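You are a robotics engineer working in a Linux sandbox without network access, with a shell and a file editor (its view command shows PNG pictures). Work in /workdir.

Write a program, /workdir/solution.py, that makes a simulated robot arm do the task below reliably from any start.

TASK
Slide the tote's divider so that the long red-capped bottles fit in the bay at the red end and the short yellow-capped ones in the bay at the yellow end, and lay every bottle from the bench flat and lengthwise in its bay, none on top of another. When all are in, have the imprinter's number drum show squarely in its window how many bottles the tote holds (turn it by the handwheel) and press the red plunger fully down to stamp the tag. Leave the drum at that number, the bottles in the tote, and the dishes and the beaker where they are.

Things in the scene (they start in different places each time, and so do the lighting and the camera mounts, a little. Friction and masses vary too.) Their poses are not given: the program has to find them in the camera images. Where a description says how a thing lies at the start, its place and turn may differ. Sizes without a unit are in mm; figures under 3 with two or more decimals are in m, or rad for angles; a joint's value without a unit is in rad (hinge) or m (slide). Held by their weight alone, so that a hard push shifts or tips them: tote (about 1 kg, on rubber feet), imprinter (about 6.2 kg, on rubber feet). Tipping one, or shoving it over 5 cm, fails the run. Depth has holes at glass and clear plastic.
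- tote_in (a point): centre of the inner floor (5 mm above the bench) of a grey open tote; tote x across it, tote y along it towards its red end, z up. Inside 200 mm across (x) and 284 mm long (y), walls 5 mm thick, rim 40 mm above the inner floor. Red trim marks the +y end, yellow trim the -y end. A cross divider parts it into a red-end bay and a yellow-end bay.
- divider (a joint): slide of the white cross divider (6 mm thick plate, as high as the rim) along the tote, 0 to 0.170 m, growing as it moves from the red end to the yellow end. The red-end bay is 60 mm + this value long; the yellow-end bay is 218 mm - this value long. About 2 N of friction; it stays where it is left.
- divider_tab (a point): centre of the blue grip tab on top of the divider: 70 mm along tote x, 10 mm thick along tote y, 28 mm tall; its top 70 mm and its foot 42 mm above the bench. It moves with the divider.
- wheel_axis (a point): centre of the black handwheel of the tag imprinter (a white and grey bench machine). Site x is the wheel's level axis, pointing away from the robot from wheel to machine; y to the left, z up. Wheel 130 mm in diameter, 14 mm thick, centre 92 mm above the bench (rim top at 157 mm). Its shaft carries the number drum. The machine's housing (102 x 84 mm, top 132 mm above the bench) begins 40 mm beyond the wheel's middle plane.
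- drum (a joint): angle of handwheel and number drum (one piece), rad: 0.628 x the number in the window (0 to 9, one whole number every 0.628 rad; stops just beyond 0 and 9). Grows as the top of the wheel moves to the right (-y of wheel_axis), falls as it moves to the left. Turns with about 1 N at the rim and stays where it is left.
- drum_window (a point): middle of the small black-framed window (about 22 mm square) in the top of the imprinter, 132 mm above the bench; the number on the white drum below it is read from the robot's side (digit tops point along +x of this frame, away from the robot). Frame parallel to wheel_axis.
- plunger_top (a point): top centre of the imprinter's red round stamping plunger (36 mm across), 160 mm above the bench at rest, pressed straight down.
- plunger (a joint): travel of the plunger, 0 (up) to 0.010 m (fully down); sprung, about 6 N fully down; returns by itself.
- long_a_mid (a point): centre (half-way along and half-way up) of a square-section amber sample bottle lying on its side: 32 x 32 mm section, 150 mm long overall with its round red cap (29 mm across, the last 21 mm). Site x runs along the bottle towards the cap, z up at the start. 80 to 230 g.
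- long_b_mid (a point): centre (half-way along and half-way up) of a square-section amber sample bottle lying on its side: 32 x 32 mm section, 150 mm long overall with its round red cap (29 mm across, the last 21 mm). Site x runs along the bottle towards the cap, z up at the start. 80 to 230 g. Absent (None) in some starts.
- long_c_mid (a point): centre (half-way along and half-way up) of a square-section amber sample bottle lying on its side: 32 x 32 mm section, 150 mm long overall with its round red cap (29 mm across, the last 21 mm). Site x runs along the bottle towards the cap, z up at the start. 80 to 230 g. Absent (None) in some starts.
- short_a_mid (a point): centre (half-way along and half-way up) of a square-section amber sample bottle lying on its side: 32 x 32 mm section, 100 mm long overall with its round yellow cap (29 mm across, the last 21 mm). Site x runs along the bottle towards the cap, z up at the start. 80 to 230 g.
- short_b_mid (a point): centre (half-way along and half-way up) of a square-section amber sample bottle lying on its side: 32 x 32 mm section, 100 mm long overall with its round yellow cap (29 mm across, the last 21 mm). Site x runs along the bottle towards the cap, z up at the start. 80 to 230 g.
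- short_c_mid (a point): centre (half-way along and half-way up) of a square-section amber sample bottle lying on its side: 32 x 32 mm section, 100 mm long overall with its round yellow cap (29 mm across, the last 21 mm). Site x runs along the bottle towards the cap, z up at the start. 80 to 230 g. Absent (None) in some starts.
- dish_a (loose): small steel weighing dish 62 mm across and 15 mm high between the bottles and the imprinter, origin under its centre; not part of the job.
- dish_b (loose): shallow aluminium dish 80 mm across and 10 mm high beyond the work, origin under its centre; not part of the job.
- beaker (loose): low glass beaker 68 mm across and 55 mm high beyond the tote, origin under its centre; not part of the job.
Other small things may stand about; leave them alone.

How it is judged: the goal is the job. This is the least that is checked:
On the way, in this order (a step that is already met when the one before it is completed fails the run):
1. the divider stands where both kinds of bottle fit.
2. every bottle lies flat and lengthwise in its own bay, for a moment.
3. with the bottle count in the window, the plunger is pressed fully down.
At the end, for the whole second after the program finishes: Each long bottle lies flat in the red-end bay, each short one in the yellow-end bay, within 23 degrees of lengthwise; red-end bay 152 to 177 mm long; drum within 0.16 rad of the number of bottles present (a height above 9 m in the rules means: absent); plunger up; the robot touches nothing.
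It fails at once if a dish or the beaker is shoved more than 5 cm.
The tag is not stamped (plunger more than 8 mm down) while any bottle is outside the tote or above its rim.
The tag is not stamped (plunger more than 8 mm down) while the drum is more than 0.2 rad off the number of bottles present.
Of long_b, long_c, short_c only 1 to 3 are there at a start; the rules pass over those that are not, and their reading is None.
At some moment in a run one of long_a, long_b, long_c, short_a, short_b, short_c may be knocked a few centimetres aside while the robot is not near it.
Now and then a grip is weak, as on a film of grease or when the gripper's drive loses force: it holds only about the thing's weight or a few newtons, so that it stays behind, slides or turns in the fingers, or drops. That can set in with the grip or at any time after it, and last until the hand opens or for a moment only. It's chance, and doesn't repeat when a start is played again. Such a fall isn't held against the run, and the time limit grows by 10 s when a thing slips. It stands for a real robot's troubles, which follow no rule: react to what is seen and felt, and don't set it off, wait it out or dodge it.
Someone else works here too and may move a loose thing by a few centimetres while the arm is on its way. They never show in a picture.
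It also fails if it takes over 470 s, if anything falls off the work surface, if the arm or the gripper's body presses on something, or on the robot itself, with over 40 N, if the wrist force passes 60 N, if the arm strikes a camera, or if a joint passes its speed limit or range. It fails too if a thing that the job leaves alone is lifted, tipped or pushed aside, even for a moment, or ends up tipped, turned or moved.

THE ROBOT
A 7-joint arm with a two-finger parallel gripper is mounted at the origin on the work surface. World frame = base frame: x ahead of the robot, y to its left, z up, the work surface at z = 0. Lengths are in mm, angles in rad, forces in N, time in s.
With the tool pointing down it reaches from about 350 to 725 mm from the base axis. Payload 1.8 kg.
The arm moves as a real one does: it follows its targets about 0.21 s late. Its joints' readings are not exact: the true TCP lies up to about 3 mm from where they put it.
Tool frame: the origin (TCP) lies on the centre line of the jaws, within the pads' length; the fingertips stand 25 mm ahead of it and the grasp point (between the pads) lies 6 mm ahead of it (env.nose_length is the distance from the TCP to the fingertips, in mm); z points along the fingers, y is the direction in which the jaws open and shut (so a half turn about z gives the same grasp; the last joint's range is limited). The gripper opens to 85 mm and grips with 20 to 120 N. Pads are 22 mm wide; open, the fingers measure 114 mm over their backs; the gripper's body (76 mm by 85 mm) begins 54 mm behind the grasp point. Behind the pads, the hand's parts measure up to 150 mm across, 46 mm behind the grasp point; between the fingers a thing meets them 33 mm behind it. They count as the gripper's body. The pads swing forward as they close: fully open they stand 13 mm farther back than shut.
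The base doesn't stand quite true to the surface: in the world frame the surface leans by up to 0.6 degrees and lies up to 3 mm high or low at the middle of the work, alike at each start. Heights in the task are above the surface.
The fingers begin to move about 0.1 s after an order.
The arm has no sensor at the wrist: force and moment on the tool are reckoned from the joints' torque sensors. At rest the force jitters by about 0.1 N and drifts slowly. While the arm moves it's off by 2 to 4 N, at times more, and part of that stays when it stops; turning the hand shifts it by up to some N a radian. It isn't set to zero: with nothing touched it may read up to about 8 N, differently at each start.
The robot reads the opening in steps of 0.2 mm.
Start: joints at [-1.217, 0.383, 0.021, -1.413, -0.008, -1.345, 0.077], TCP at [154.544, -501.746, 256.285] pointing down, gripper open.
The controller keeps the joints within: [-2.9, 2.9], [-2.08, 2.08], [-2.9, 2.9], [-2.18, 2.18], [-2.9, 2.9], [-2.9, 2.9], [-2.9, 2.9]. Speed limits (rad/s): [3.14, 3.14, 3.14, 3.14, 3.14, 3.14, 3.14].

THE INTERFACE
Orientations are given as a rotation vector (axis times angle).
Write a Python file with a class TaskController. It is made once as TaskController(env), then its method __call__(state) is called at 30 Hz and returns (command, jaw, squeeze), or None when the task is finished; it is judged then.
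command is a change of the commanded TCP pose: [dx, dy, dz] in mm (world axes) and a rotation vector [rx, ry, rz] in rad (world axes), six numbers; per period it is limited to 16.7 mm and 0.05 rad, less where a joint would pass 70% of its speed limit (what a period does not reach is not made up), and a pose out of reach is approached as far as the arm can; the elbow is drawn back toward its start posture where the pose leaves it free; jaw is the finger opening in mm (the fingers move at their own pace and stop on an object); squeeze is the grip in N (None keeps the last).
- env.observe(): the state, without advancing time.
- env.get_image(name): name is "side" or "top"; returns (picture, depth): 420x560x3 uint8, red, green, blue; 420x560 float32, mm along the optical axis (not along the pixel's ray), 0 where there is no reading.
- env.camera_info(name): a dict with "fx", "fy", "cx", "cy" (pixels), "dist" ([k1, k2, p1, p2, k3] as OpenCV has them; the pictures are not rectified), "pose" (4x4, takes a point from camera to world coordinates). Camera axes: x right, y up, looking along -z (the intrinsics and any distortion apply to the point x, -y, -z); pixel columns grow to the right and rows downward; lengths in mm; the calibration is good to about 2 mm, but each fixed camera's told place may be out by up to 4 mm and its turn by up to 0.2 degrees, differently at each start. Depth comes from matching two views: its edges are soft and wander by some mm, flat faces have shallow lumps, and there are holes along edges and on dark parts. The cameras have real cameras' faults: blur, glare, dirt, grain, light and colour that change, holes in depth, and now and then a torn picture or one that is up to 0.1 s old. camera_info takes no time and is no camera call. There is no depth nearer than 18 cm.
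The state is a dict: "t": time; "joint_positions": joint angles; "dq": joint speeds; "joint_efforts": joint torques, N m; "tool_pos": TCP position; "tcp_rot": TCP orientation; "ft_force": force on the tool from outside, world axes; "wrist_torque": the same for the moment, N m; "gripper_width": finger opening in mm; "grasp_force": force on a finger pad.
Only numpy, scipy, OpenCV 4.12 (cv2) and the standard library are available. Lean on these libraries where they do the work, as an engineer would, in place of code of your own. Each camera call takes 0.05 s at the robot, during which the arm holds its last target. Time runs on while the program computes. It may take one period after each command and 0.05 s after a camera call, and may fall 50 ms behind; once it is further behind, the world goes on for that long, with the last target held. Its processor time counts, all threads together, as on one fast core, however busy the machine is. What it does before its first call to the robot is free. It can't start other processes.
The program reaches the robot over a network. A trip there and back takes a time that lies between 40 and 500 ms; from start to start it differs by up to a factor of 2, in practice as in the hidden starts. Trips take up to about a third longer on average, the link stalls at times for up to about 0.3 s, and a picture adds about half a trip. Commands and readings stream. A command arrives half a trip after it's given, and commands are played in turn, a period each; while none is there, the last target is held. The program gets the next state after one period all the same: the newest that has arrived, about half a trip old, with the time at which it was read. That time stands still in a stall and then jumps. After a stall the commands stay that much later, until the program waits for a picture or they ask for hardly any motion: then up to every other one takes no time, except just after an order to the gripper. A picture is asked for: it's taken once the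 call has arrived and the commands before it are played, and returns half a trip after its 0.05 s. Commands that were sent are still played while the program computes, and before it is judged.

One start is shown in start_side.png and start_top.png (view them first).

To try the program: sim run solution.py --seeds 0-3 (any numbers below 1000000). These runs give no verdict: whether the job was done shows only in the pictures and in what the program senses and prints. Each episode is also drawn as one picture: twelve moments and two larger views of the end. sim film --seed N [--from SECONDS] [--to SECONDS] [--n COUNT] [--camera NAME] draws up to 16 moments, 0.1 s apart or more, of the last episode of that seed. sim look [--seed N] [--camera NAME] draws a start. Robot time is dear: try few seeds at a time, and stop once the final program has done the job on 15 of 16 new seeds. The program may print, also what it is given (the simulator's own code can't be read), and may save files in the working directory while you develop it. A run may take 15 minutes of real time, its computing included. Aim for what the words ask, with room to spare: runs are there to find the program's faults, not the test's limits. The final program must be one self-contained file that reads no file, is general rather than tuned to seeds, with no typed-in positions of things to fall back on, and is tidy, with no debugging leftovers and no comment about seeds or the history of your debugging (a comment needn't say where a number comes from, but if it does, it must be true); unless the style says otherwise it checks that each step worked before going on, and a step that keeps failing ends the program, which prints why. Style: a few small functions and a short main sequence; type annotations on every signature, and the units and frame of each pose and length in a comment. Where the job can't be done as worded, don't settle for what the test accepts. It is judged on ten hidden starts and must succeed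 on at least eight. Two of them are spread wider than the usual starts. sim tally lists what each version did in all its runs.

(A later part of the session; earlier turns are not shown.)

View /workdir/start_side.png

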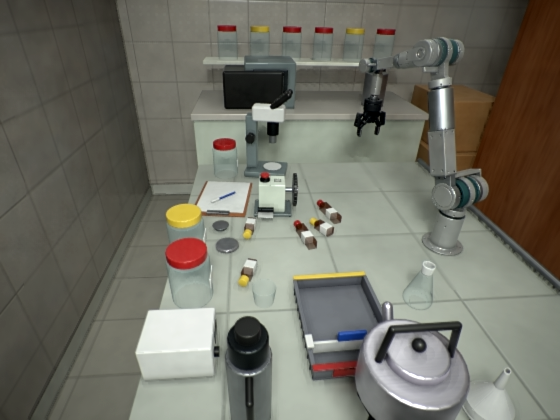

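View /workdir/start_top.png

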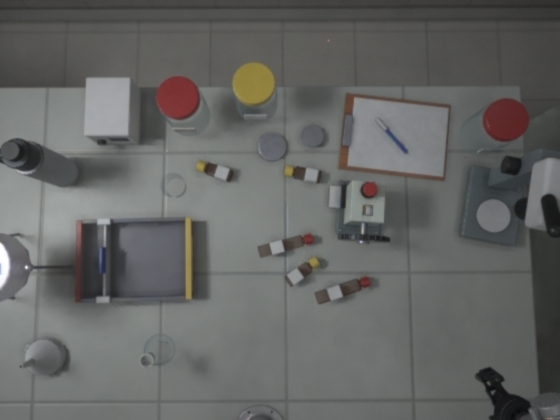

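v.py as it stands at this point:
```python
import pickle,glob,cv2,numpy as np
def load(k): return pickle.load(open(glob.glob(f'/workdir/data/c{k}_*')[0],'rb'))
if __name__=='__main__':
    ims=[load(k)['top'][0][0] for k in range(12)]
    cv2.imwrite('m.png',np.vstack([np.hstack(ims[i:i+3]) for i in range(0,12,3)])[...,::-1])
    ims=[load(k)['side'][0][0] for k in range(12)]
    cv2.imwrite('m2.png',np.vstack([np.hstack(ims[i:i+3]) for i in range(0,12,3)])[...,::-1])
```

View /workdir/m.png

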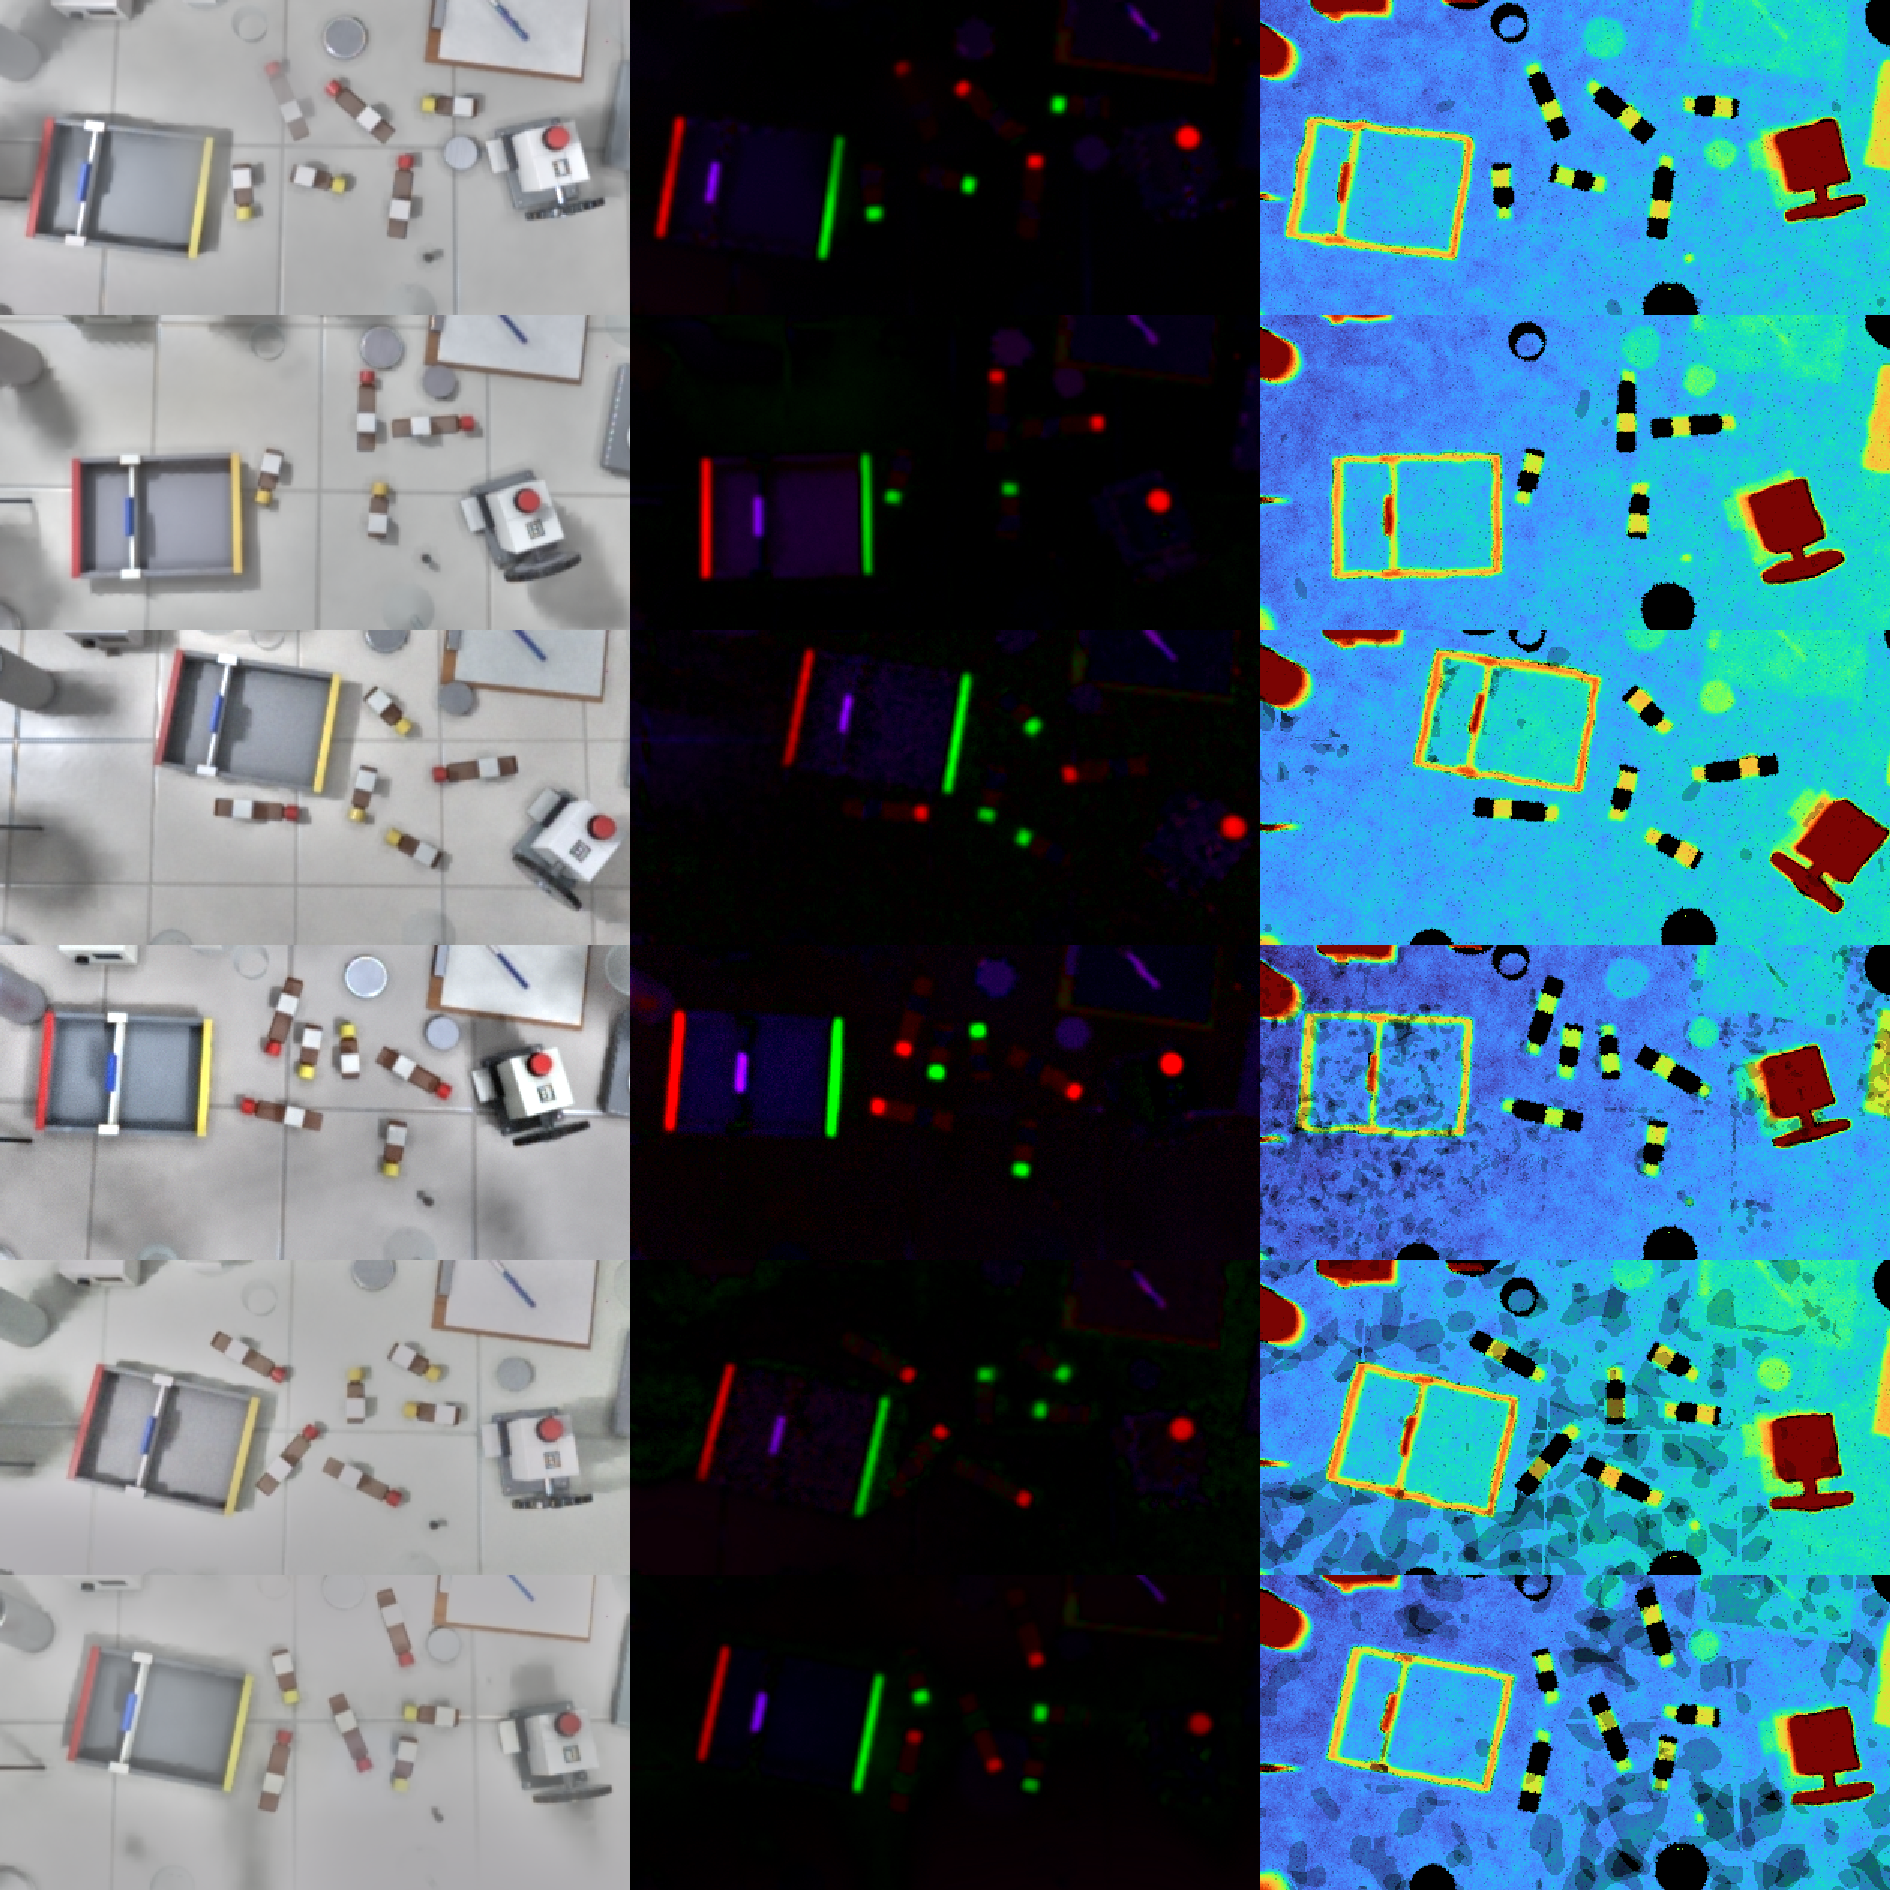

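```bash
cd /workdir; cat > per.py <<'E'
from __future__ import annotations
from dataclasses import dataclass
import cv2, numpy as np
from scipy import ndimage, optimize
Array=np.ndarray
class View:
    def __init__(self, info, frames, bench=None):
        self.info=info
        rgb=np.median([f[0] for f in frames],0).astype(np.float32)
        depths=np.array([f[1] for f in frames]); seen=(depths>0).sum(0)
        depth=depths.sum(0)/np.maximum(seen,1)
        v,u=np.indices(depth.shape)
        rays=np.dstack([(u-info['cx'])/info['fx'],(info['cy']-v)/info['fy'],-np.ones(u.shape)])
        self.cloud=(rays*depth[...,None])@info['pose'][:3,:3].T+info['pose'][:3,3]
        x,y,z=self.cloud.transpose(2,0,1)
        flat=(seen>0)&(x>200)&(x<750)&(abs(y)<550)&(abs(z)<20)
        if bench is None:
            A=np.c_[x[flat],y[flat],np.ones(flat.sum())][::7]; b=z[flat][::7]
            bench=optimize.least_squares(lambda c:A@c-b,np.zeros(3),jac=lambda c:A,loss='cauchy',f_scale=3).x
        self.bench=bench
        h=np.where(seen>0,z-(bench[0]*x+bench[1]*y+bench[2]),0)
        self.raw=rgb.mean(2)
        rgb/=np.median(rgb[flat],0)
        rgb/=cv2.GaussianBlur(rgb.mean(2),(0,0),30)[...,None]+.02
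        self.rgb=rgb
        r,g,b=rgb.transpose(2,0,1)
        glass=(seen==0)*1.
        self.maps=dict(red=np.minimum(r-2*g+b,r-b),yellow=g-b-.5*abs(r-g),blue=b-np.maximum(r,g),light=rgb.mean(2),glass=glass,height=h,
          solid=np.maximum(glass,np.clip((h-10)/15,0,1)),tall=np.clip((h-50)/60,0,1))
    def pixels(self,x,y,h):
        P=np.stack(np.broadcast_arrays(x,y,h+self.bench[0]*x+self.bench[1]*y+self.bench[2]),-1)
        c=(P-self.info['pose'][:3,3])@self.info['pose'][:3,:3]
        return np.array([self.info['cy']+self.info['fy']*c[...,1]/c[...,2],self.info['cx']-self.info['fx']*c[...,0]/c[...,2]])
    def ortho(self,img,pose,h,xs,ys):
        X,Y=np.meshgrid(xs,ys,indexing='ij'); c,s=np.cos(pose[2]),np.sin(pose[2])
        p=self.pixels(pose[0]+c*X-s*Y,pose[1]+s*X+c*Y,h).astype(np.float32)
        return cv2.remap(img.astype(np.float32),p[1],p[0],cv2.INTER_CUBIC)
E
cat > v5.py <<'E'
from v import *; from per import *
T=[];I=[];Bt={'red':[],'yellow':[]}
for k in range(12):
    D=load(k); V=View(D['info']['top'],D['top'])
    xs=np.arange(200,800,1.);ys=np.arange(-600,650,1.)
    def blobs(n,h,thr=.15):
        o=V.ortho(V.maps[n],(0,0,0),h,xs,ys); H=V.ortho(V.maps['height'],(0,0,0),h,xs,ys)
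        lab,N=ndimage.label(o>thr); r=[]
        for i in range(1,N+1):
            m=lab==i
            if m.sum()<200: continue
            m=m&(o>.4*o[m].max())
            c=ndimage.center_of_mass(o*m); r.append((m.sum(),np.array(c)+[200,-600],np.median(H[m]),np.ptp(np.nonzero(m)[0])))
        return r
    R=[b for b in blobs('red',45) if b[3]>150][0][1];Y=[b for b in blobs('yellow',45) if b[3]>150][0][1]
    d=R-Y; pose=(*(R+Y)/2,np.arctan2(d[1],d[0])-np.pi/2); 
    g=lambda a:np.arange(a,-a-.1,-.5)
    T.append(V.ortho(V.rgb,pose,45,g(130),g(180)))
    P=[b for b in blobs('red',160) if 140<b[2]<175 and b[0]<2000][0][1]
    def wh(p):
        return V.ortho(V.maps['tall'],(*P,p),132,np.arange(-75,20,1.),np.arange(-42,42,1.)).mean()+V.ortho(V.maps['tall'],(*P,p),110,np.arange(-122,-112,1.),np.arange(-62,62,1.)).mean()
    an=np.arange(-1,1,.005);a=an[np.argmax([wh(p) for p in an])]
    I.append(V.ortho(np.dstack([V.rgb,V.maps['tall']]),(*P,a),132,np.arange(60,-160,-.25),np.arange(90,-90,-.25)))
    print(k,np.round(pose,2),np.linalg.norm(d).round(1),P.round(),round(a,2),V.bench.round(4))
    for n,L in(('red',150),('yellow',100)):
        for b in blobs(n,16,.1):
            if b[3]<45 and 15<b[2]<40:
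                an=np.arange(-np.pi,np.pi,.02)
                a=an[np.argmax([V.ortho(V.maps['solid'],(*b[1],p),16,np.arange(10-L,0,2.),np.arange(-19,20,2.)).mean() for p in an])]
                Bt[n].append(V.ortho(np.dstack([V.rgb,V.maps['glass']]),(*b[1],a),16,np.arange(30,-170,-.25),np.arange(40,-40,-.25)))
u=lambda a:np.clip(a*170,0,255).astype(np.uint8)[...,::-1]
cv2.imwrite('m.png',cv2.resize(u(np.mean(T,0)),None,fx=2,fy=2))
def two(L): m=np.median(L,0); return np.hstack([u(m[...,:3]),u(np.dstack([np.mean(L,0)[...,3]]*3))])
o=[two(I)]+[np.pad(two(Bt[n]),((0,80),(0,0),(0,0))) for n in Bt]
cv2.imwrite('m2.png',o[0]);cv2.imwrite('m3.png',np.hstack(o[1:]));print([len(b) for b in Bt.values()])
E
python3 v5.py
```

View /workdir/m.png

View /workdir/m2.png

View /workdir/m3.png

```text
0 [ 4.5332e+02  3.3525e+02 -1.6000e-01] 293.1 [ 550. -415.] 0.23 [-4.7000e-03 -8.5000e-03  5.7635e+00]
1 [3.9645e+02 2.3193e+02 1.5000e-01] 290.8 [ 509. -425.] 0.28 [-3.8000e-03 -5.2000e-03  6.6856e+00]
2 [5.1568e+02 3.4025e+02 1.7000e-01] 292.2 [ 542. -342.] 0.18 [-0.0029 -0.0072 -0.5439]
3 [4.1388e+02 2.6847e+02 5.0000e-02] 292.1 [ 452. -373.] 0.32 [-5.4000e-03 -1.1600e-02  6.8163e+00]
4 [ 6.2677e+02  1.7503e+02 -9.0000e-02] 292.1 [ 518. -338.] -0.01 [-0.0003 -0.0083  0.2937]
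5 [ 6.3913e+02  1.3453e+02 -2.0000e-01] 291.3 [ 443. -449.] -0.7 [-9.0000e-04 -7.8000e-03  7.2601e+00]
6 [ 4.7898e+02  3.3077e+02 -6.0000e-02] 292.0 [ 521. -384.] -0.42 [-1.4000e-03 -9.8000e-03  3.4734e+00]
7 [ 5.6527e+02  3.3870e+02 -3.0000e-02] 293.6 [ 585. -391.] 0.29 [-0.0016 -0.0091  0.4416]
8 [ 4.9565e+02  3.2054e+02 -1.2000e-01] 291.6 [ 538. -451.] -0.36 [-2.0000e-04 -8.9000e-03  2.2872e+00]
9 [ 4.9817e+02  2.6958e+02 -2.3000e-01] 291.4 [ 515. -388.] 0.12 [-1.7000e-03 -9.6000e-03  7.7902e+00]
10 [ 5.4326e+02  3.2669e+02 -1.4000e-01] 293.9 [ 513. -399.] 0.18 [-0.0048 -0.0049 -2.0066]
11 [ 5.2384e+02  2.9036e+02 -2.1000e-01] 292.2 [ 505. -420.] 0.16 [-0.004  -0.0081  3.4006]
[29, 33]
```

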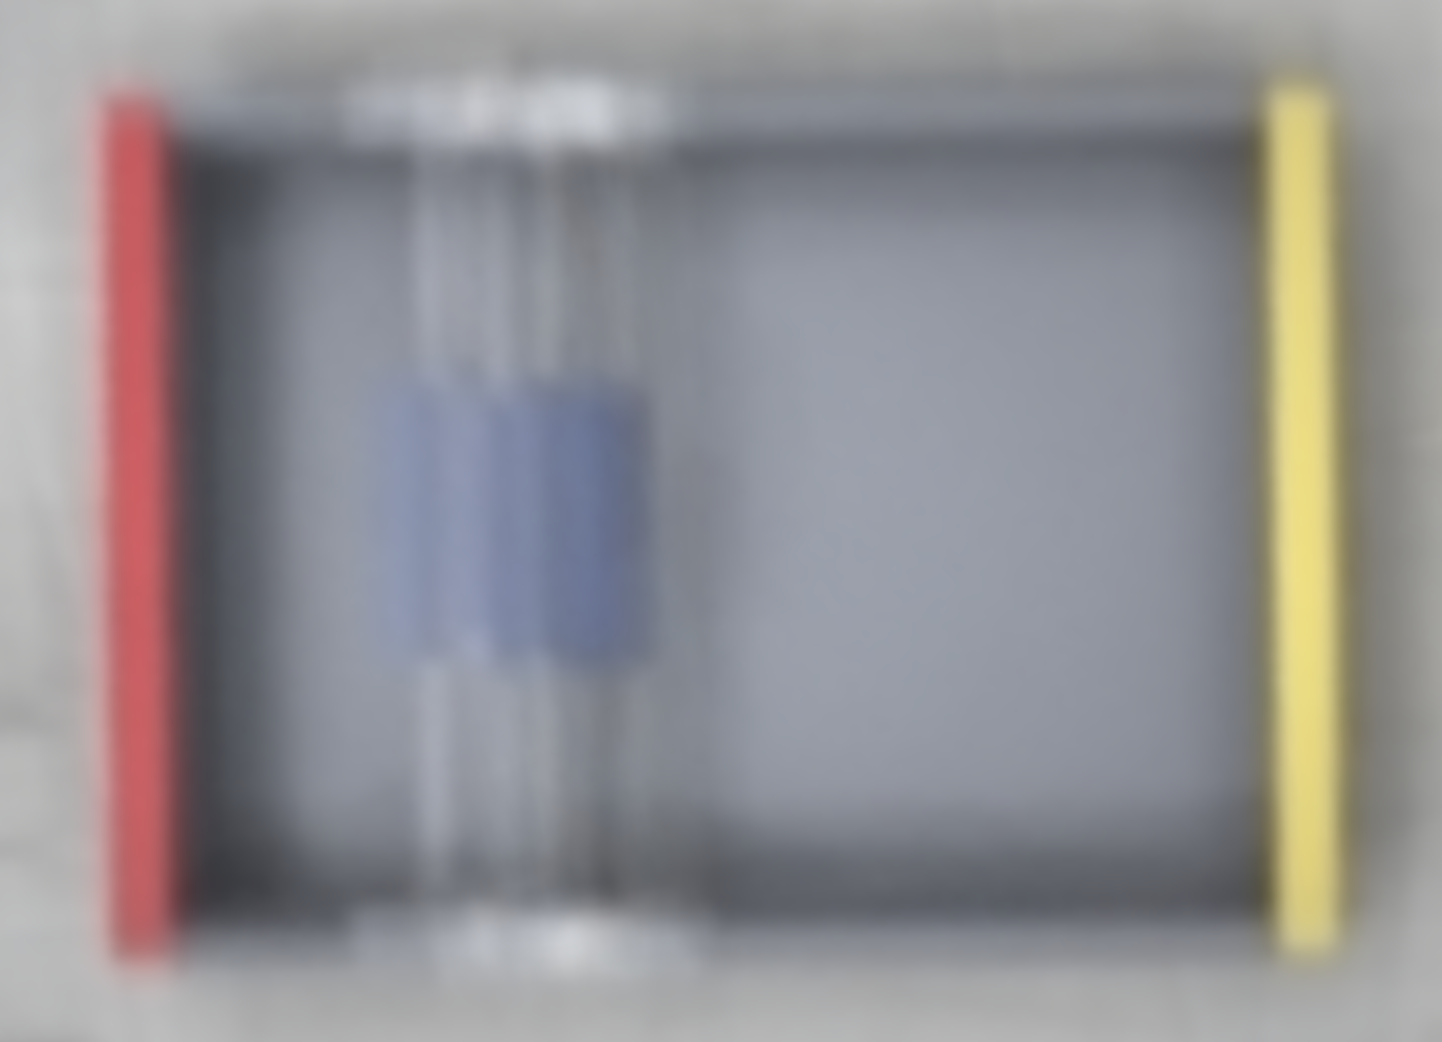

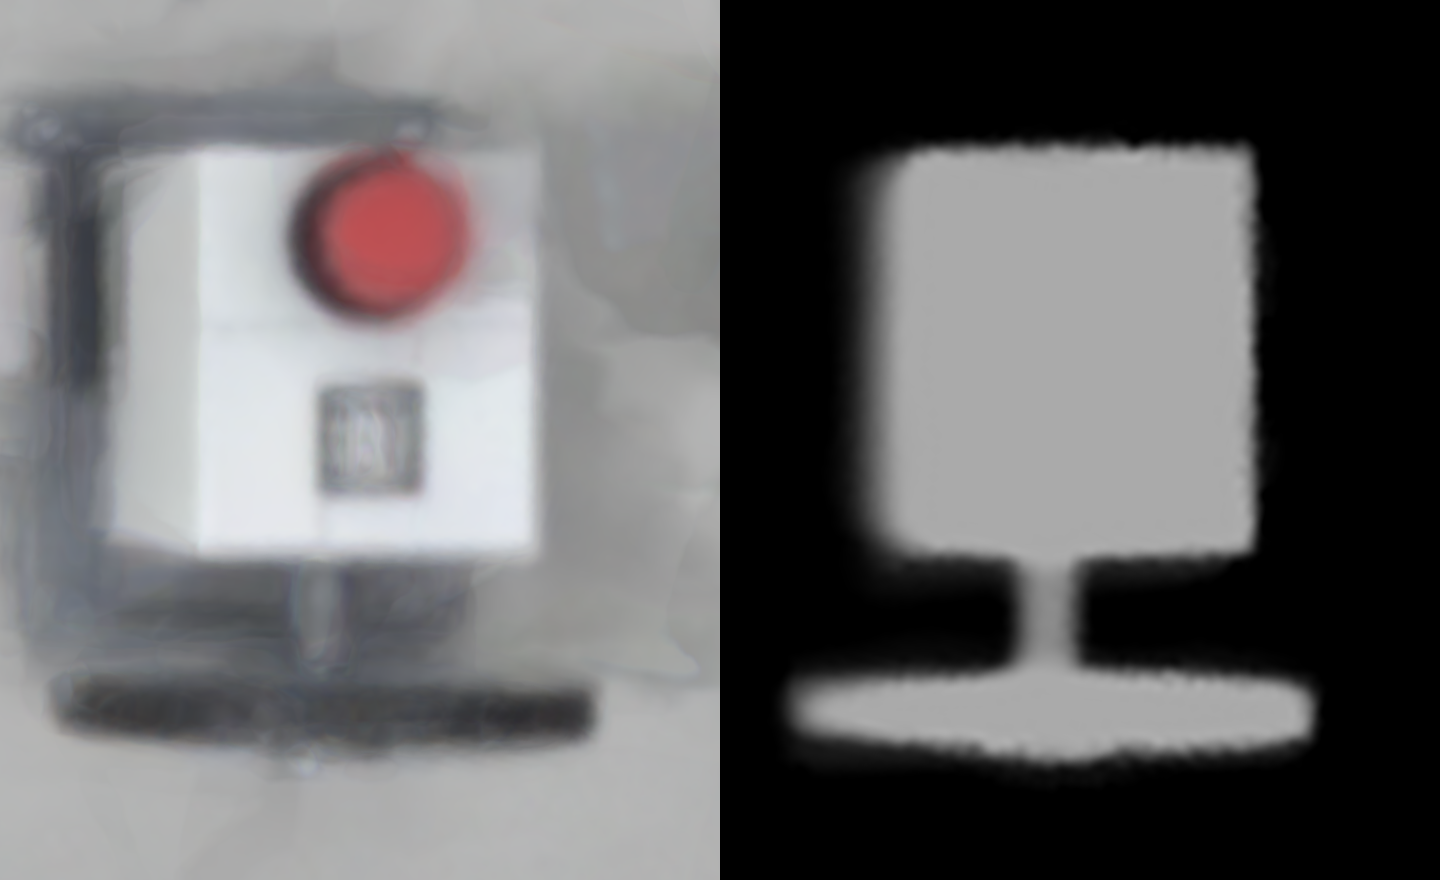

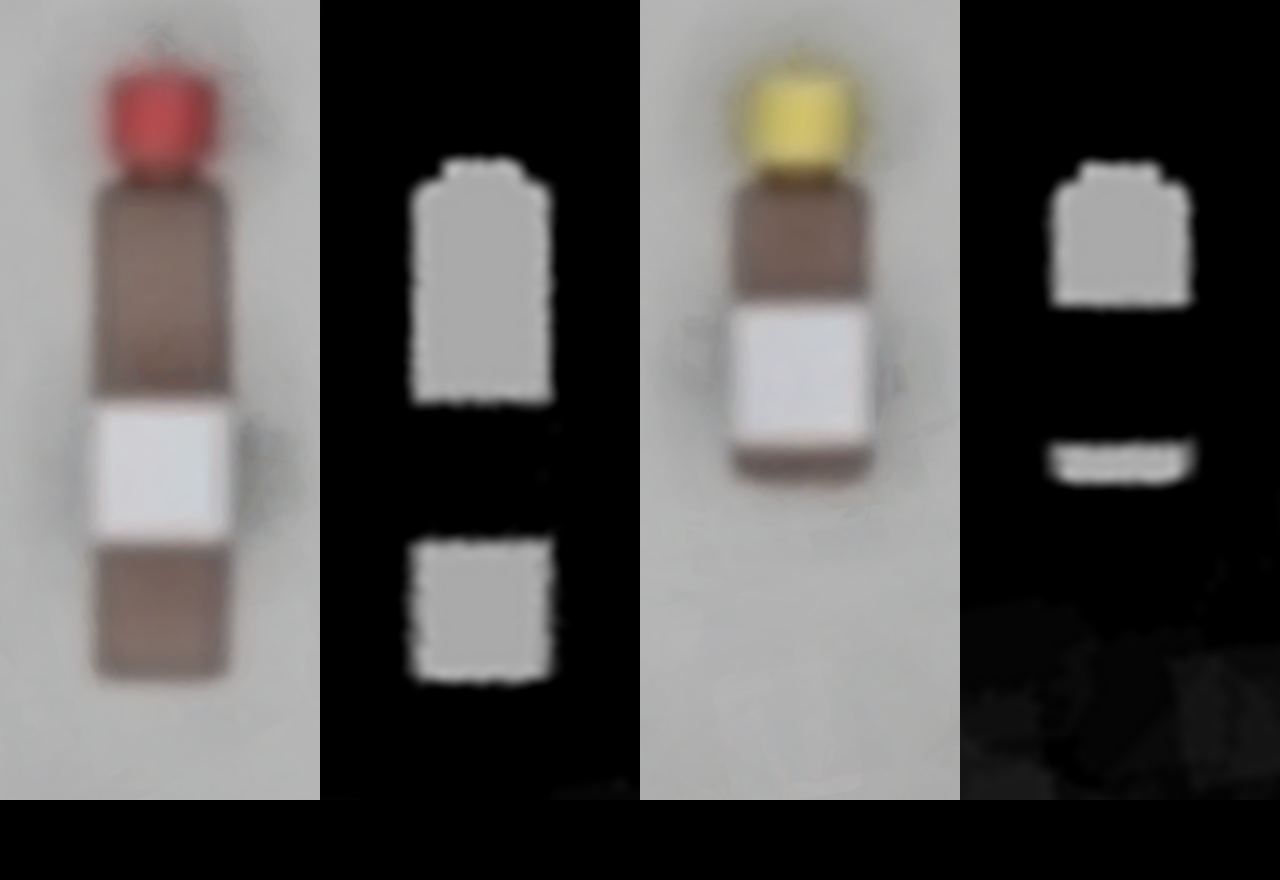

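```bash
cd /workdir; cat > exp1.py <<'E'
import numpy as np, pickle
from scipy.spatial.transform import Rotation as R
def down(y): return R.from_euler('z',y)*R.from_euler('x',np.pi)
class TaskController:
    def __init__(s, env):
        s.env=env; st=env.observe(); s.p=np.array(st['tool_pos']); s.r=R.from_rotvec(st['tcp_rot']); s.jaw=85; s.log=[]; s.g=s.main(); s.ims={}; s.tag=''
    def __call__(s, st):
        s.st=st; s.log.append((s.tag,s.p.copy(),s.r.as_rotvec(),s.jaw,dict(st)))
        try: c=next(s.g)
        except StopIteration:
            pickle.dump((s.log,s.ims),open('/workdir/e1.pkl','wb')); return None
        return c,s.jaw,20
    def move(s,p,r=None,v=250,stop=None):
        r=r or s.r; d=np.array(p)-s.p; w=(r*s.r.inv()).as_rotvec()
        n=int(max(np.linalg.norm(d)/v,np.linalg.norm(w)/.8,.2)*30*(1 if stop else 1.5))
        u=np.linspace(0,1,n+1); u=u if stop else u*u*(3-2*u)
        for k in np.diff(u):
            if stop and stop(): return
            s.p=s.p+k*d; s.r=R.from_rotvec(k*w)*s.r
            yield np.r_[k*d,k*w]
    def wait(s,t):
        for i in range(int(t*30)): yield np.zeros(6)
    def main(s):
        s.tag='m1'; yield from s.move([300,-280,280],down(-.7)); yield from s.wait(1.5)
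        s.tag='m2'; yield from s.move([420,-60,280],down(0)); yield from s.wait(1.5)
        s.tag='m3'; yield from s.move([450,450,300],down(0.)); yield from s.wait(1.5)
        s.ims['a']=s.env.get_image('side')
        s.tag='m4'; yield from s.move([450,450,300],down(1.57)); yield from s.wait(1.5)
        s.ims['b']=s.env.get_image('side')
        s.tag='j'; s.jaw=45;yield from s.wait(1.5)
        s.ims['c']=s.env.get_image('side')
        s.tag='j2'; s.jaw=14;yield from s.wait(1.5)
        s.ims['d']=s.env.get_image('side'); s.ims['t']=s.env.get_image('top'); s.jaw=45
        s.tag='m5'; yield from s.move([390,40,250],down(0)); yield from s.wait(.5)
        s.tag='m6'; yield from s.move([390,40,40],down(0)); yield from s.wait(1.5)
        f0=s.st['ft_force'].copy()
        s.tag='touch'; yield from s.move([390,40,10],v=4,stop=lambda:s.st['ft_force'][2]-f0[2]>6); yield from s.wait(1.5)
        s.tag='up'; yield from s.move([390,40,60]); yield from s.wait(1.5)
E
sim run exp1.py --seeds 0; cat > v6.py <<'E'
import pickle,numpy as np,cv2
from scipy.spatial.transform import Rotation as R
np.set_printoptions(precision=2,suppress=True,linewidth=200)
log,ims=pickle.load(open('e1.pkl','rb'))
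for i,(tag,p,r,j,s) in enumerate(log):
    last=i==len(log)-1 or log[i+1][0]!=tag
    if last or (tag in('m6','j','touch') and i%4==0): print(i,tag,round(s['t'],2),p,s['tool_pos']-p,1000*(R.from_rotvec(s['tcp_rot'])*R.from_rotvec(r).inv()).as_rotvec(),s['ft_force'],s['wrist_torque'],s['gripper_width'], s['joint_positions'] if last else '')
cv2.imwrite('m.png',np.hstack([cv2.resize(ims[k][0][60:300,330:500,::-1],None,fx=2.8,fy=2.8,interpolation=cv2.INTER_CUBIC) for k in 'abcd']))
E
python3 v6.py
```

View /workdir/m.png

```text
seed 0: ran (37.43 s)
  peaks (forces smoothed over 0.04 s; joint_speed as a share of its limit): {'wrist_N': 29.58, 'joint_speed': 0.25}
seed 0 drawn, picture: /workdir/pics/film_13_0.png
1 run
0  0.0 [ 158.22 -499.92  254.31] [0. 0. 0.] [0. 0. 0.] [ 1.63  0.96 -1.47] [ 0.16 -0.2   0.04] 85.428 [-1.22  0.38  0.03 -1.42  0.   -1.34  0.08]
92 m1 2.88 [ 300. -280.  280.] [-2.84 -0.74  1.81] [-10.51   6.68   3.25] [-1.02  1.61 -3.99] [0.17 0.34 0.09] 85.05 [-0.75  0.1   0.1  -1.71 -0.02 -1.33  0.05]
182 m2 5.9 [420. -60. 280.] [-3.51  0.68  1.91] [-11.46  -0.52   5.68] [-3.99 -1.34 -2.77] [-0.37  0.73  0.16] 85.05 [-0.2   0.12  0.17 -1.69 -0.03 -1.34 -0.03]
319 m3 10.44 [450. 450. 300.] [-1.75 -4.01  2.01] [-14.33  -2.65  -4.13] [-4.17 -1.11 -2.02] [-0.26  0.77  0.18] 85.05 [ 0.73  0.62  0.25 -0.91 -0.15 -1.64  0.93]
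452 m4 15.52 [450. 450. 300.] [-3.65 -2.39  3.43] [  3.43 -14.2   -0.46] [-3.4  -8.02 -2.69] [-1.42  0.48  0.4 ] 85.05 [ 0.72  0.6   0.26 -0.94 -0.15 -1.61 -0.64]
456 j 16.25 [450. 450. 300.] [-3.75 -1.7   1.97] [  2.16 -12.8    0.29] [-2.33 -6.84 -2.62] [-1.21  0.3   0.33] 85.05 
460 j 16.4 [450. 450. 300.] [-3.7  -1.75  1.97] [  2.11 -12.84   0.21] [-2.58 -6.89 -2.6 ] [-1.22  0.34  0.35] 85.05 
464 j 16.57 [450. 450. 300.] [-3.67 -1.78  1.97] [  2.12 -12.84   0.13] [-2.39 -6.79 -2.64] [-1.22  0.29  0.33] 85.05 
468 j 16.72 [450. 450. 300.] [-3.59 -1.87  1.99] [  2.09 -12.88  -0.05] [-2.56 -6.55 -2.83] [-1.19  0.33  0.32] 73.899 
472 j 16.86 [450. 450. 300.] [-3.6  -1.87  1.97] [  2.09 -12.78  -0.05] [-2.42 -6.62 -2.88] [-1.18  0.3   0.32] 53.676 
476 j 16.96 [450. 450. 300.] [-3.64 -1.85  1.95] [  2.06 -12.72   0.01] [-2.42 -6.85 -2.96] [-1.24  0.31  0.34] 44.982 
480 j 17.07 [450. 450. 300.] [-3.66 -1.83  1.97] [  2.04 -12.76   0.08] [-2.34 -6.83 -2.83] [-1.23  0.29  0.33] 44.982 
484 j 17.26 [450. 450. 300.] [-3.7  -1.82  1.97] [  2.   -12.71   0.11] [-2.37 -6.81 -2.81] [-1.23  0.3   0.33] 44.982 
488 j 17.37 [450. 450. 300.] [-3.71 -1.82  1.97] [  1.98 -12.7    0.14] [-2.39 -6.87 -2.87] [-1.23  0.3   0.34] 44.982 
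492 j 17.51 [450. 450. 300.] [-3.7  -1.84  1.97] [  1.95 -12.69   0.11] [-2.41 -7.07 -2.93] [-1.25  0.31  0.34] 44.982 
496 j 17.63 [450. 450. 300.] [-3.7  -1.84  1.97] [  1.94 -12.67   0.11] [-2.45 -6.97 -3.06] [-1.26  0.31  0.34] 44.982 
497 j 17.67 [450. 450. 300.] [-3.71 -1.84  1.97] [  1.93 -12.67   0.11] [-2.5  -7.06 -2.98] [-1.26  0.31  0.34] 44.982 [ 0.76  0.61  0.2  -0.93 -0.12 -1.61 -0.66]
542 j2 19.81 [450. 450. 300.] [-3.66 -1.8   1.97] [  2.09 -12.8    0.09] [-2.06 -7.11 -2.78] [-1.26  0.27  0.35] 13.986 [ 0.77  0.61  0.16 -0.92 -0.1  -1.61 -0.67]
645 m5 24.43 [390.  40. 250.] [-2.33  6.65  3.06] [-12.44  -2.25  31.7 ] [-3.67 -2.33 -0.63] [-0.41  0.64  0.15] 44.982 [ 0.49  0.14 -0.3  -1.76  0.03 -1.25  0.15]
648 m6 24.53 [390.    40.   246.08] [-3.05  1.71  6.44] [-12.75  -2.19  13.82] [-4.74 -0.28 -1.63] [-0.09  0.83  0.22] 44.982 
652 m6 24.68 [390.    40.   230.29] [-3.51 -1.45 21.9 ] [-12.71  -2.22   2.14] [-4.87  0.78 -1.15] [0.1  0.87 0.23] 44.982 
656 m6 24.82 [390.    40.   205.35] [-3.63 -1.78 46.68] [-12.65  -2.11   0.23] [-5.12  1.03 -1.2 ] [0.13 0.9  0.24] 44.982 
660 m6 24.94 [390.    40.   174.44] [-3.68 -1.71 77.53] [-12.37  -2.01  -0.07] [-5.21  1.01 -1.28] [0.11 0.92 0.24] 44.982 
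664 m6 25.04 [390.    40.   140.74] [ -3.68  -1.8  111.23] [-12.65  -2.06  -0.03] [-5.1   0.72 -1.27] [0.07 0.9  0.23] 44.982 
668 m6 25.22 [390.    40.   107.44] [ -3.55  -1.86 142.44] [-12.49  -3.28   0.12] [-5.38  0.65 -1.27] [0.05 0.97 0.25] 44.982 
672 m6 25.35 [390.    40.    77.73] [ -3.32  -2.36 163.37] [-12.96  -6.4   -0.38] [-4.86  0.52 -1.41] [0.03 0.86 0.23] 44.982 
676 m6 25.44 [390.    40.    54.78] [ -3.19  -2.19 174.15] [-12.85  -6.04  -0.42] [-3.39  0.03 -1.02] [-0.07  0.61  0.15] 44.982 
680 m6 25.62 [390.    40.    41.77] [ -2.66  -1.96 154.12] [-13.    -5.77   0.17] [-3.32 -0.87 -0.65] [-0.19  0.6   0.15] 44.982 
684 m6 25.72 [390.  40.  40.] [ -2.39  -1.81 132.94] [-13.06  -5.51   0.62] [-4.9  -0.6   1.13] [-0.07  0.82  0.2 ] 44.982 
688 m6 25.86 [390.  40.  40.] [-2.17 -1.64 98.41] [-13.08  -5.05   1.22] [-5.24  0.09 -1.75] [-0.06  0.94  0.23] 44.982 
692 m6 26.0 [390.  40.  40.] [-2.22 -1.62 64.93] [-13.27  -4.52   1.76] [-3.68 -0.54  0.63] [-0.05  0.63  0.15] 44.982 
696 m6 26.12 [390.  40.  40.] [-2.46 -1.71 40.82] [-13.52  -4.08   2.06] [-3.48 -1.38 -1.23] [-0.26  0.61  0.14] 44.982 
700 m6 26.27 [390.  40.  40.] [-2.98 -1.97 17.14] [-13.96  -3.46   2.2 ] [-4.48 -1.05 -3.73] [-0.31  0.82  0.18] 44.982 
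704 m6 26.42 [390.  40.  40.] [-3.27 -2.    7.2 ] [-13.57  -3.28   1.59] [-5.58 -2.04 -2.76] [-0.45  1.01  0.22] 44.982 
708 m6 26.52 [390.  40.  40.] [-3.33 -1.98  4.42] [-13.32  -3.25   1.13] [-5.31 -2.07 -2.18] [-0.45  0.94  0.2 ] 44.982 
712 m6 26.66 [390.  40.  40.] [-3.43 -1.91  2.86] [-13.08  -2.94   0.71] [-5.55 -2.29 -2.51] [-0.51  1.    0.21] 44.982 
716 m6 26.77 [390.  40.  40.] [-3.51 -1.87  2.39] [-12.96  -2.67   0.5 ] [-5.3  -2.56 -2.68] [-0.55  0.96  0.2 ] 44.982 
720 m6 26.92 [390.  40.  40.] [-3.59 -1.85  2.13] [-12.89  -2.36   0.33] [-5.39 -2.78 -2.63] [-0.59  0.97  0.2 ] 44.982 
724 m6 26.92 [390.  40.  40.] [-3.59 -1.85  2.13] [-12.89  -2.36   0.33] [-5.39 -2.78 -2.63] [-0.59  0.97  0.2 ] 44.982 
727 m6 27.18 [390.  40.  40.] [-3.65 -1.83  2.  ] [-12.82  -2.13   0.18] [-5.22 -2.59 -2.67] [-0.55  0.95  0.2 ] 44.982 [ 0.36  0.43 -0.19 -2.08  0.11 -0.64  0.09]
728 touch 27.21 [390.    40.    39.87] [-3.65 -1.83  2.13] [-12.81  -2.12   0.16] [-5.31 -2.58 -2.69] [-0.56  0.94  0.2 ] 44.982 
732 touch 27.31 [390.    40.    39.33] [-3.66 -1.83  2.65] [-12.79  -2.09   0.13] [-5.19 -2.62 -2.74] [-0.57  0.94  0.19] 44.982 
736 touch 27.4 [390.   40.   38.8] [-3.67 -1.82  3.18] [-12.78  -2.07   0.11] [-5.1  -2.6  -2.71] [-0.56  0.92  0.19] 44.982 
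740 touch 27.61 [390.    40.    38.27] [-3.68 -1.83  3.71] [-12.78  -2.05   0.09] [-5.19 -2.57 -2.67] [-0.56  0.93  0.19] 44.982 
744 touch 27.74 [390.    40.    37.73] [-3.6  -1.83  4.14] [-12.76  -2.2   -0.06] [-5.14 -2.64 -2.86] [-0.59  0.94  0.2 ] 44.982 
748 touch 27.88 [390.   40.   37.2] [-3.45 -1.89  4.36] [-12.86  -2.55   0.09] [-5.27 -2.45 -2.59] [-0.55  0.97  0.2 ] 44.982 
752 touch 28.02 [390.    40.    36.67] [-3.76 -1.8   4.26] [-12.8   -1.89   0.26] [-5.78 -2.45 -2.56] [-0.54  1.03  0.22] 44.982 
756 touch 28.07 [390.    40.    36.13] [-3.74 -1.81  4.61] [-12.79  -1.92   0.22] [-5.55 -2.5  -2.53] [-0.52  1.    0.22] 44.982 
760 touch 28.27 [390.   40.   35.6] [-3.7  -1.81  4.34] [-12.77  -1.99   0.15] [-5.84 -2.4  -2.51] [-0.52  1.05  0.23] 44.982 
764 touch 28.39 [390.    40.    35.07] [-3.69 -1.82  4.42] [-12.77  -2.02   0.13] [-5.34 -2.23 -2.42] [-0.49  0.95  0.21] 44.982 
768 touch 28.42 [390.    40.    34.53] [-3.69 -1.82  4.85] [-12.77  -2.02   0.12] [-5.45 -2.19 -2.32] [-0.49  0.96  0.21] 44.982 
772 touch 28.66 [390.  40.  34.] [-3.68 -1.82  4.42] [-12.77  -2.04   0.12] [-4.64 -2.05 -2.39] [-0.45  0.85  0.17] 44.982 
776 touch 28.8 [390.    40.    33.47] [-3.69 -1.83  4.44] [-12.77  -2.02   0.09] [-4.64 -1.56 -2.38] [-0.37  0.84  0.19] 44.982 
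780 touch 28.95 [390.    40.    32.93] [-3.67 -1.83  4.71] [-12.77  -2.06   0.12] [-4.78 -1.63 -2.31] [-0.38  0.87  0.2 ] 44.982 
784 touch 29.07 [390.   40.   32.4] [-3.67 -1.82  4.94] [-12.77  -2.07   0.11] [-4.7  -1.67 -2.38] [-0.38  0.85  0.18] 44.982 
788 touch 29.22 [390.    40.    31.87] [-3.68 -1.82  4.99] [-12.77  -2.06   0.11] [-4.87 -1.85 -2.48] [-0.42  0.88  0.19] 44.982 
792 touch 29.35 [390.    40.    31.33] [-3.68 -1.82  5.01] [-12.77  -2.04   0.11] [-4.76 -1.82 -2.16] [-0.42  0.86  0.18] 44.982 
796 touch 29.48 [390.   40.   30.8] [-3.68 -1.83  5.05] [-12.78  -2.04   0.11] [-4.51 -1.9  -2.65] [-0.44  0.83  0.17] 44.982 
800 touch 29.57 [390.    40.    30.27] [-3.68 -1.82  5.19] [-12.77  -2.04   0.11] [-5.04 -1.66 -2.54] [-0.39  0.91  0.2 ] 44.982 
804 touch 29.69 [390.    40.    29.73] [-3.67 -1.82  5.25] [-12.77  -2.05   0.11] [-4.49 -1.8  -2.93] [-0.43  0.83  0.18] 44.982 
808 touch 29.88 [390.   40.   29.2] [-3.68 -1.82  5.05] [-12.78  -2.04   0.12] [-4.78 -1.09 -2.69] [-0.31  0.86  0.2 ] 44.982 
812 touch 30.0 [390.    40.    28.67] [-3.68 -1.83  5.09] [-12.78  -2.04   0.12] [-4.74 -1.16 -2.62] [-0.31  0.86  0.18] 44.982 
816 touch 30.15 [390.    40.    28.13] [-3.68 -1.82  5.02] [-12.77  -2.05   0.11] [-4.49 -1.26 -2.3 ] [-0.32  0.81  0.18] 44.982 
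820 touch 30.15 [390.   40.   27.6] [-3.68 -1.82  5.56] [-12.77  -2.05   0.11] [-4.49 -1.26 -2.3 ] [-0.32  0.81  0.18] 44.982 
824 touch 30.39 [390.    40.    27.07] [-3.68 -1.83  5.12] [-12.77  -2.04   0.1 ] [-4.1  -1.09 -2.59] [-0.3   0.75  0.16] 44.982 
828 touch 30.52 [390.    40.    26.53] [-3.68 -1.83  5.15] [-12.78  -2.04   0.1 ] [-3.82 -1.29 -2.28] [-0.32  0.7   0.15] 44.982 
832 touch 30.64 [390.  40.  26.] [-3.68 -1.82  5.19] [-12.78  -2.04   0.11] [-3.88 -1.2  -2.26] [-0.31  0.71  0.15] 44.982 
836 touch 30.82 [390.    40.    25.47] [-3.68 -1.82  5.02] [-12.77  -2.05   0.11] [-3.81 -1.07 -1.63] [-0.25  0.67  0.15] 44.982 
840 touch 30.95 [390.    40.    24.93] [-3.68 -1.82  5.02] [-12.77  -2.05   0.11] [-4.05 -1.21 -1.38] [-0.27  0.71  0.17] 44.982 
844 touch 31.07 [390.   40.   24.4] [-3.68 -1.83  5.09] [-12.77  -2.05   0.11] [-3.87 -1.47 -1.57] [-0.32  0.7   0.15] 44.982 
848 touch 31.22 [390.    40.    23.87] [-3.68 -1.83  5.02] [-12.77  -2.05   0.1 ] [-3.58 -1.41 -1.53] [-0.31  0.64  0.13] 44.982 
852 touch 31.33 [390.    40.    23.33] [-3.68 -1.83  5.09] [-12.77  -2.04   0.11] [-3.33 -1.44 -1.55] [-0.33  0.6   0.13] 44.982 
856 touch 31.45 [390.   40.   22.8] [-3.68 -1.82  5.16] [-12.77  -2.05   0.11] [-3.37 -1.41 -1.66] [-0.31  0.61  0.13] 44.982 
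860 touch 31.57 [390.    40.    22.27] [-3.68 -1.83  5.19] [-12.78  -2.04   0.11] [-3.67 -1.44 -1.55] [-0.31  0.65  0.15] 44.982 
864 touch 31.75 [390.    40.    21.73] [-3.67 -1.82  5.02] [-12.77  -2.05   0.11] [-3.67 -1.34 -1.38] [-0.3   0.65  0.15] 44.982 
868 touch 31.82 [390.   40.   21.2] [-3.68 -1.82  5.29] [-12.77  -2.05   0.11] [-3.59 -1.38 -1.2 ] [-0.29  0.66  0.14] 44.982 
872 touch 32.01 [390.    40.    20.67] [-3.68 -1.82  5.05] [-12.77  -2.04   0.11] [-3.23 -1.22 -1.24] [-0.26  0.57  0.13] 44.982 
876 touch 32.15 [390.    40.    20.13] [-3.68 -1.82  5.02] [-12.78  -2.05   0.12] [-3.22 -1.46 -1.18] [-0.31  0.57  0.12] 44.982 
880 touch 32.24 [390.   40.   19.6] [-3.68 -1.82  5.19] [-12.78  -2.04   0.12] [-3.42 -1.32 -1.26] [-0.28  0.61  0.14] 44.982 
884 touch 32.38 [390.    40.    19.07] [-3.46 -1.78  5.49] [-12.56  -2.55   8.92] [-3.97 -0.84  3.15] [-0.08  0.72  0.15] 44.982 
888 touch 32.54 [390.    40.    18.93] [-3.42 -1.78  5.54] [-12.54  -2.57  10.05] [-5.41 -0.76  8.67] [0.04 1.02 0.17] 44.982 
892 touch 32.67 [390.    40.    18.93] [-3.4  -1.76  5.49] [-12.94  -2.55  10.86] [-6.39 -1.3  12.63] [0.04 1.22 0.17] 44.982 
896 touch 32.78 [390.    40.    18.93] [-3.39 -1.75  5.46] [-13.05  -2.54  11.04] [-7.61 -1.36 16.59] [0.13 1.43 0.2 ] 44.982 
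900 touch 32.92 [390.    40.    18.93] [-3.36 -1.73  5.42] [-13.41  -2.54  11.9 ] [-9.11 -1.58 21.09] [0.2  1.7  0.23] 44.982 
904 touch 33.0 [390.    40.    18.93] [-3.34 -1.71  5.39] [-13.56  -2.57  12.57] [-9.66 -1.52 23.66] [0.26 1.82 0.24] 44.982 
908 touch 33.21 [390.    40.    18.93] [-3.38 -1.71  5.37] [-13.9   -3.41  11.95] [-10.04  -1.01  26.75] [0.42 1.88 0.25] 44.982 
912 touch 33.34 [390.    40.    18.93] [-3.37 -1.7   5.36] [-13.97  -3.36  12.36] [-10.09  -1.04  27.84] [0.43 1.91 0.24] 44.982 
916 touch 33.45 [390.    40.    18.93] [-3.36 -1.7   5.35] [-13.98  -3.41  12.4 ] [-10.37  -0.98  28.07] [0.45 1.94 0.25] 44.982 
920 touch 33.57 [390.    40.    18.93] [-3.36 -1.71  5.35] [-13.96  -3.41  12.35] [-10.38  -0.96  27.98] [0.45 1.95 0.26] 44.982 
924 touch 33.72 [390.    40.    18.93] [-3.36 -1.7   5.36] [-13.97  -3.43  12.39] [-10.32  -0.98  27.95] [0.45 1.96 0.26] 44.982 
928 touch 33.88 [390.    40.    18.93] [-3.36 -1.7   5.35] [-13.96  -3.41  12.36] [-10.46  -1.04  28.  ] [0.45 1.97 0.26] 44.982 
930 touch 33.95 [390.    40.    18.93] [-3.37 -1.7   5.35] [-13.96  -3.41  12.37] [-10.44  -1.03  28.01] [0.45 1.96 0.25] 44.982 [ 0.35  0.47 -0.19 -2.09  0.13 -0.59  0.07]
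984 up 35.75 [390.  40.  60.] [-3.71 -1.74  1.94] [-12.67  -1.98   0.27] [-3.75 -1.19 -3.34] [-0.35  0.71  0.15] 44.982 [ 0.37  0.39 -0.2  -2.06  0.1  -0.7   0.1 ]
```

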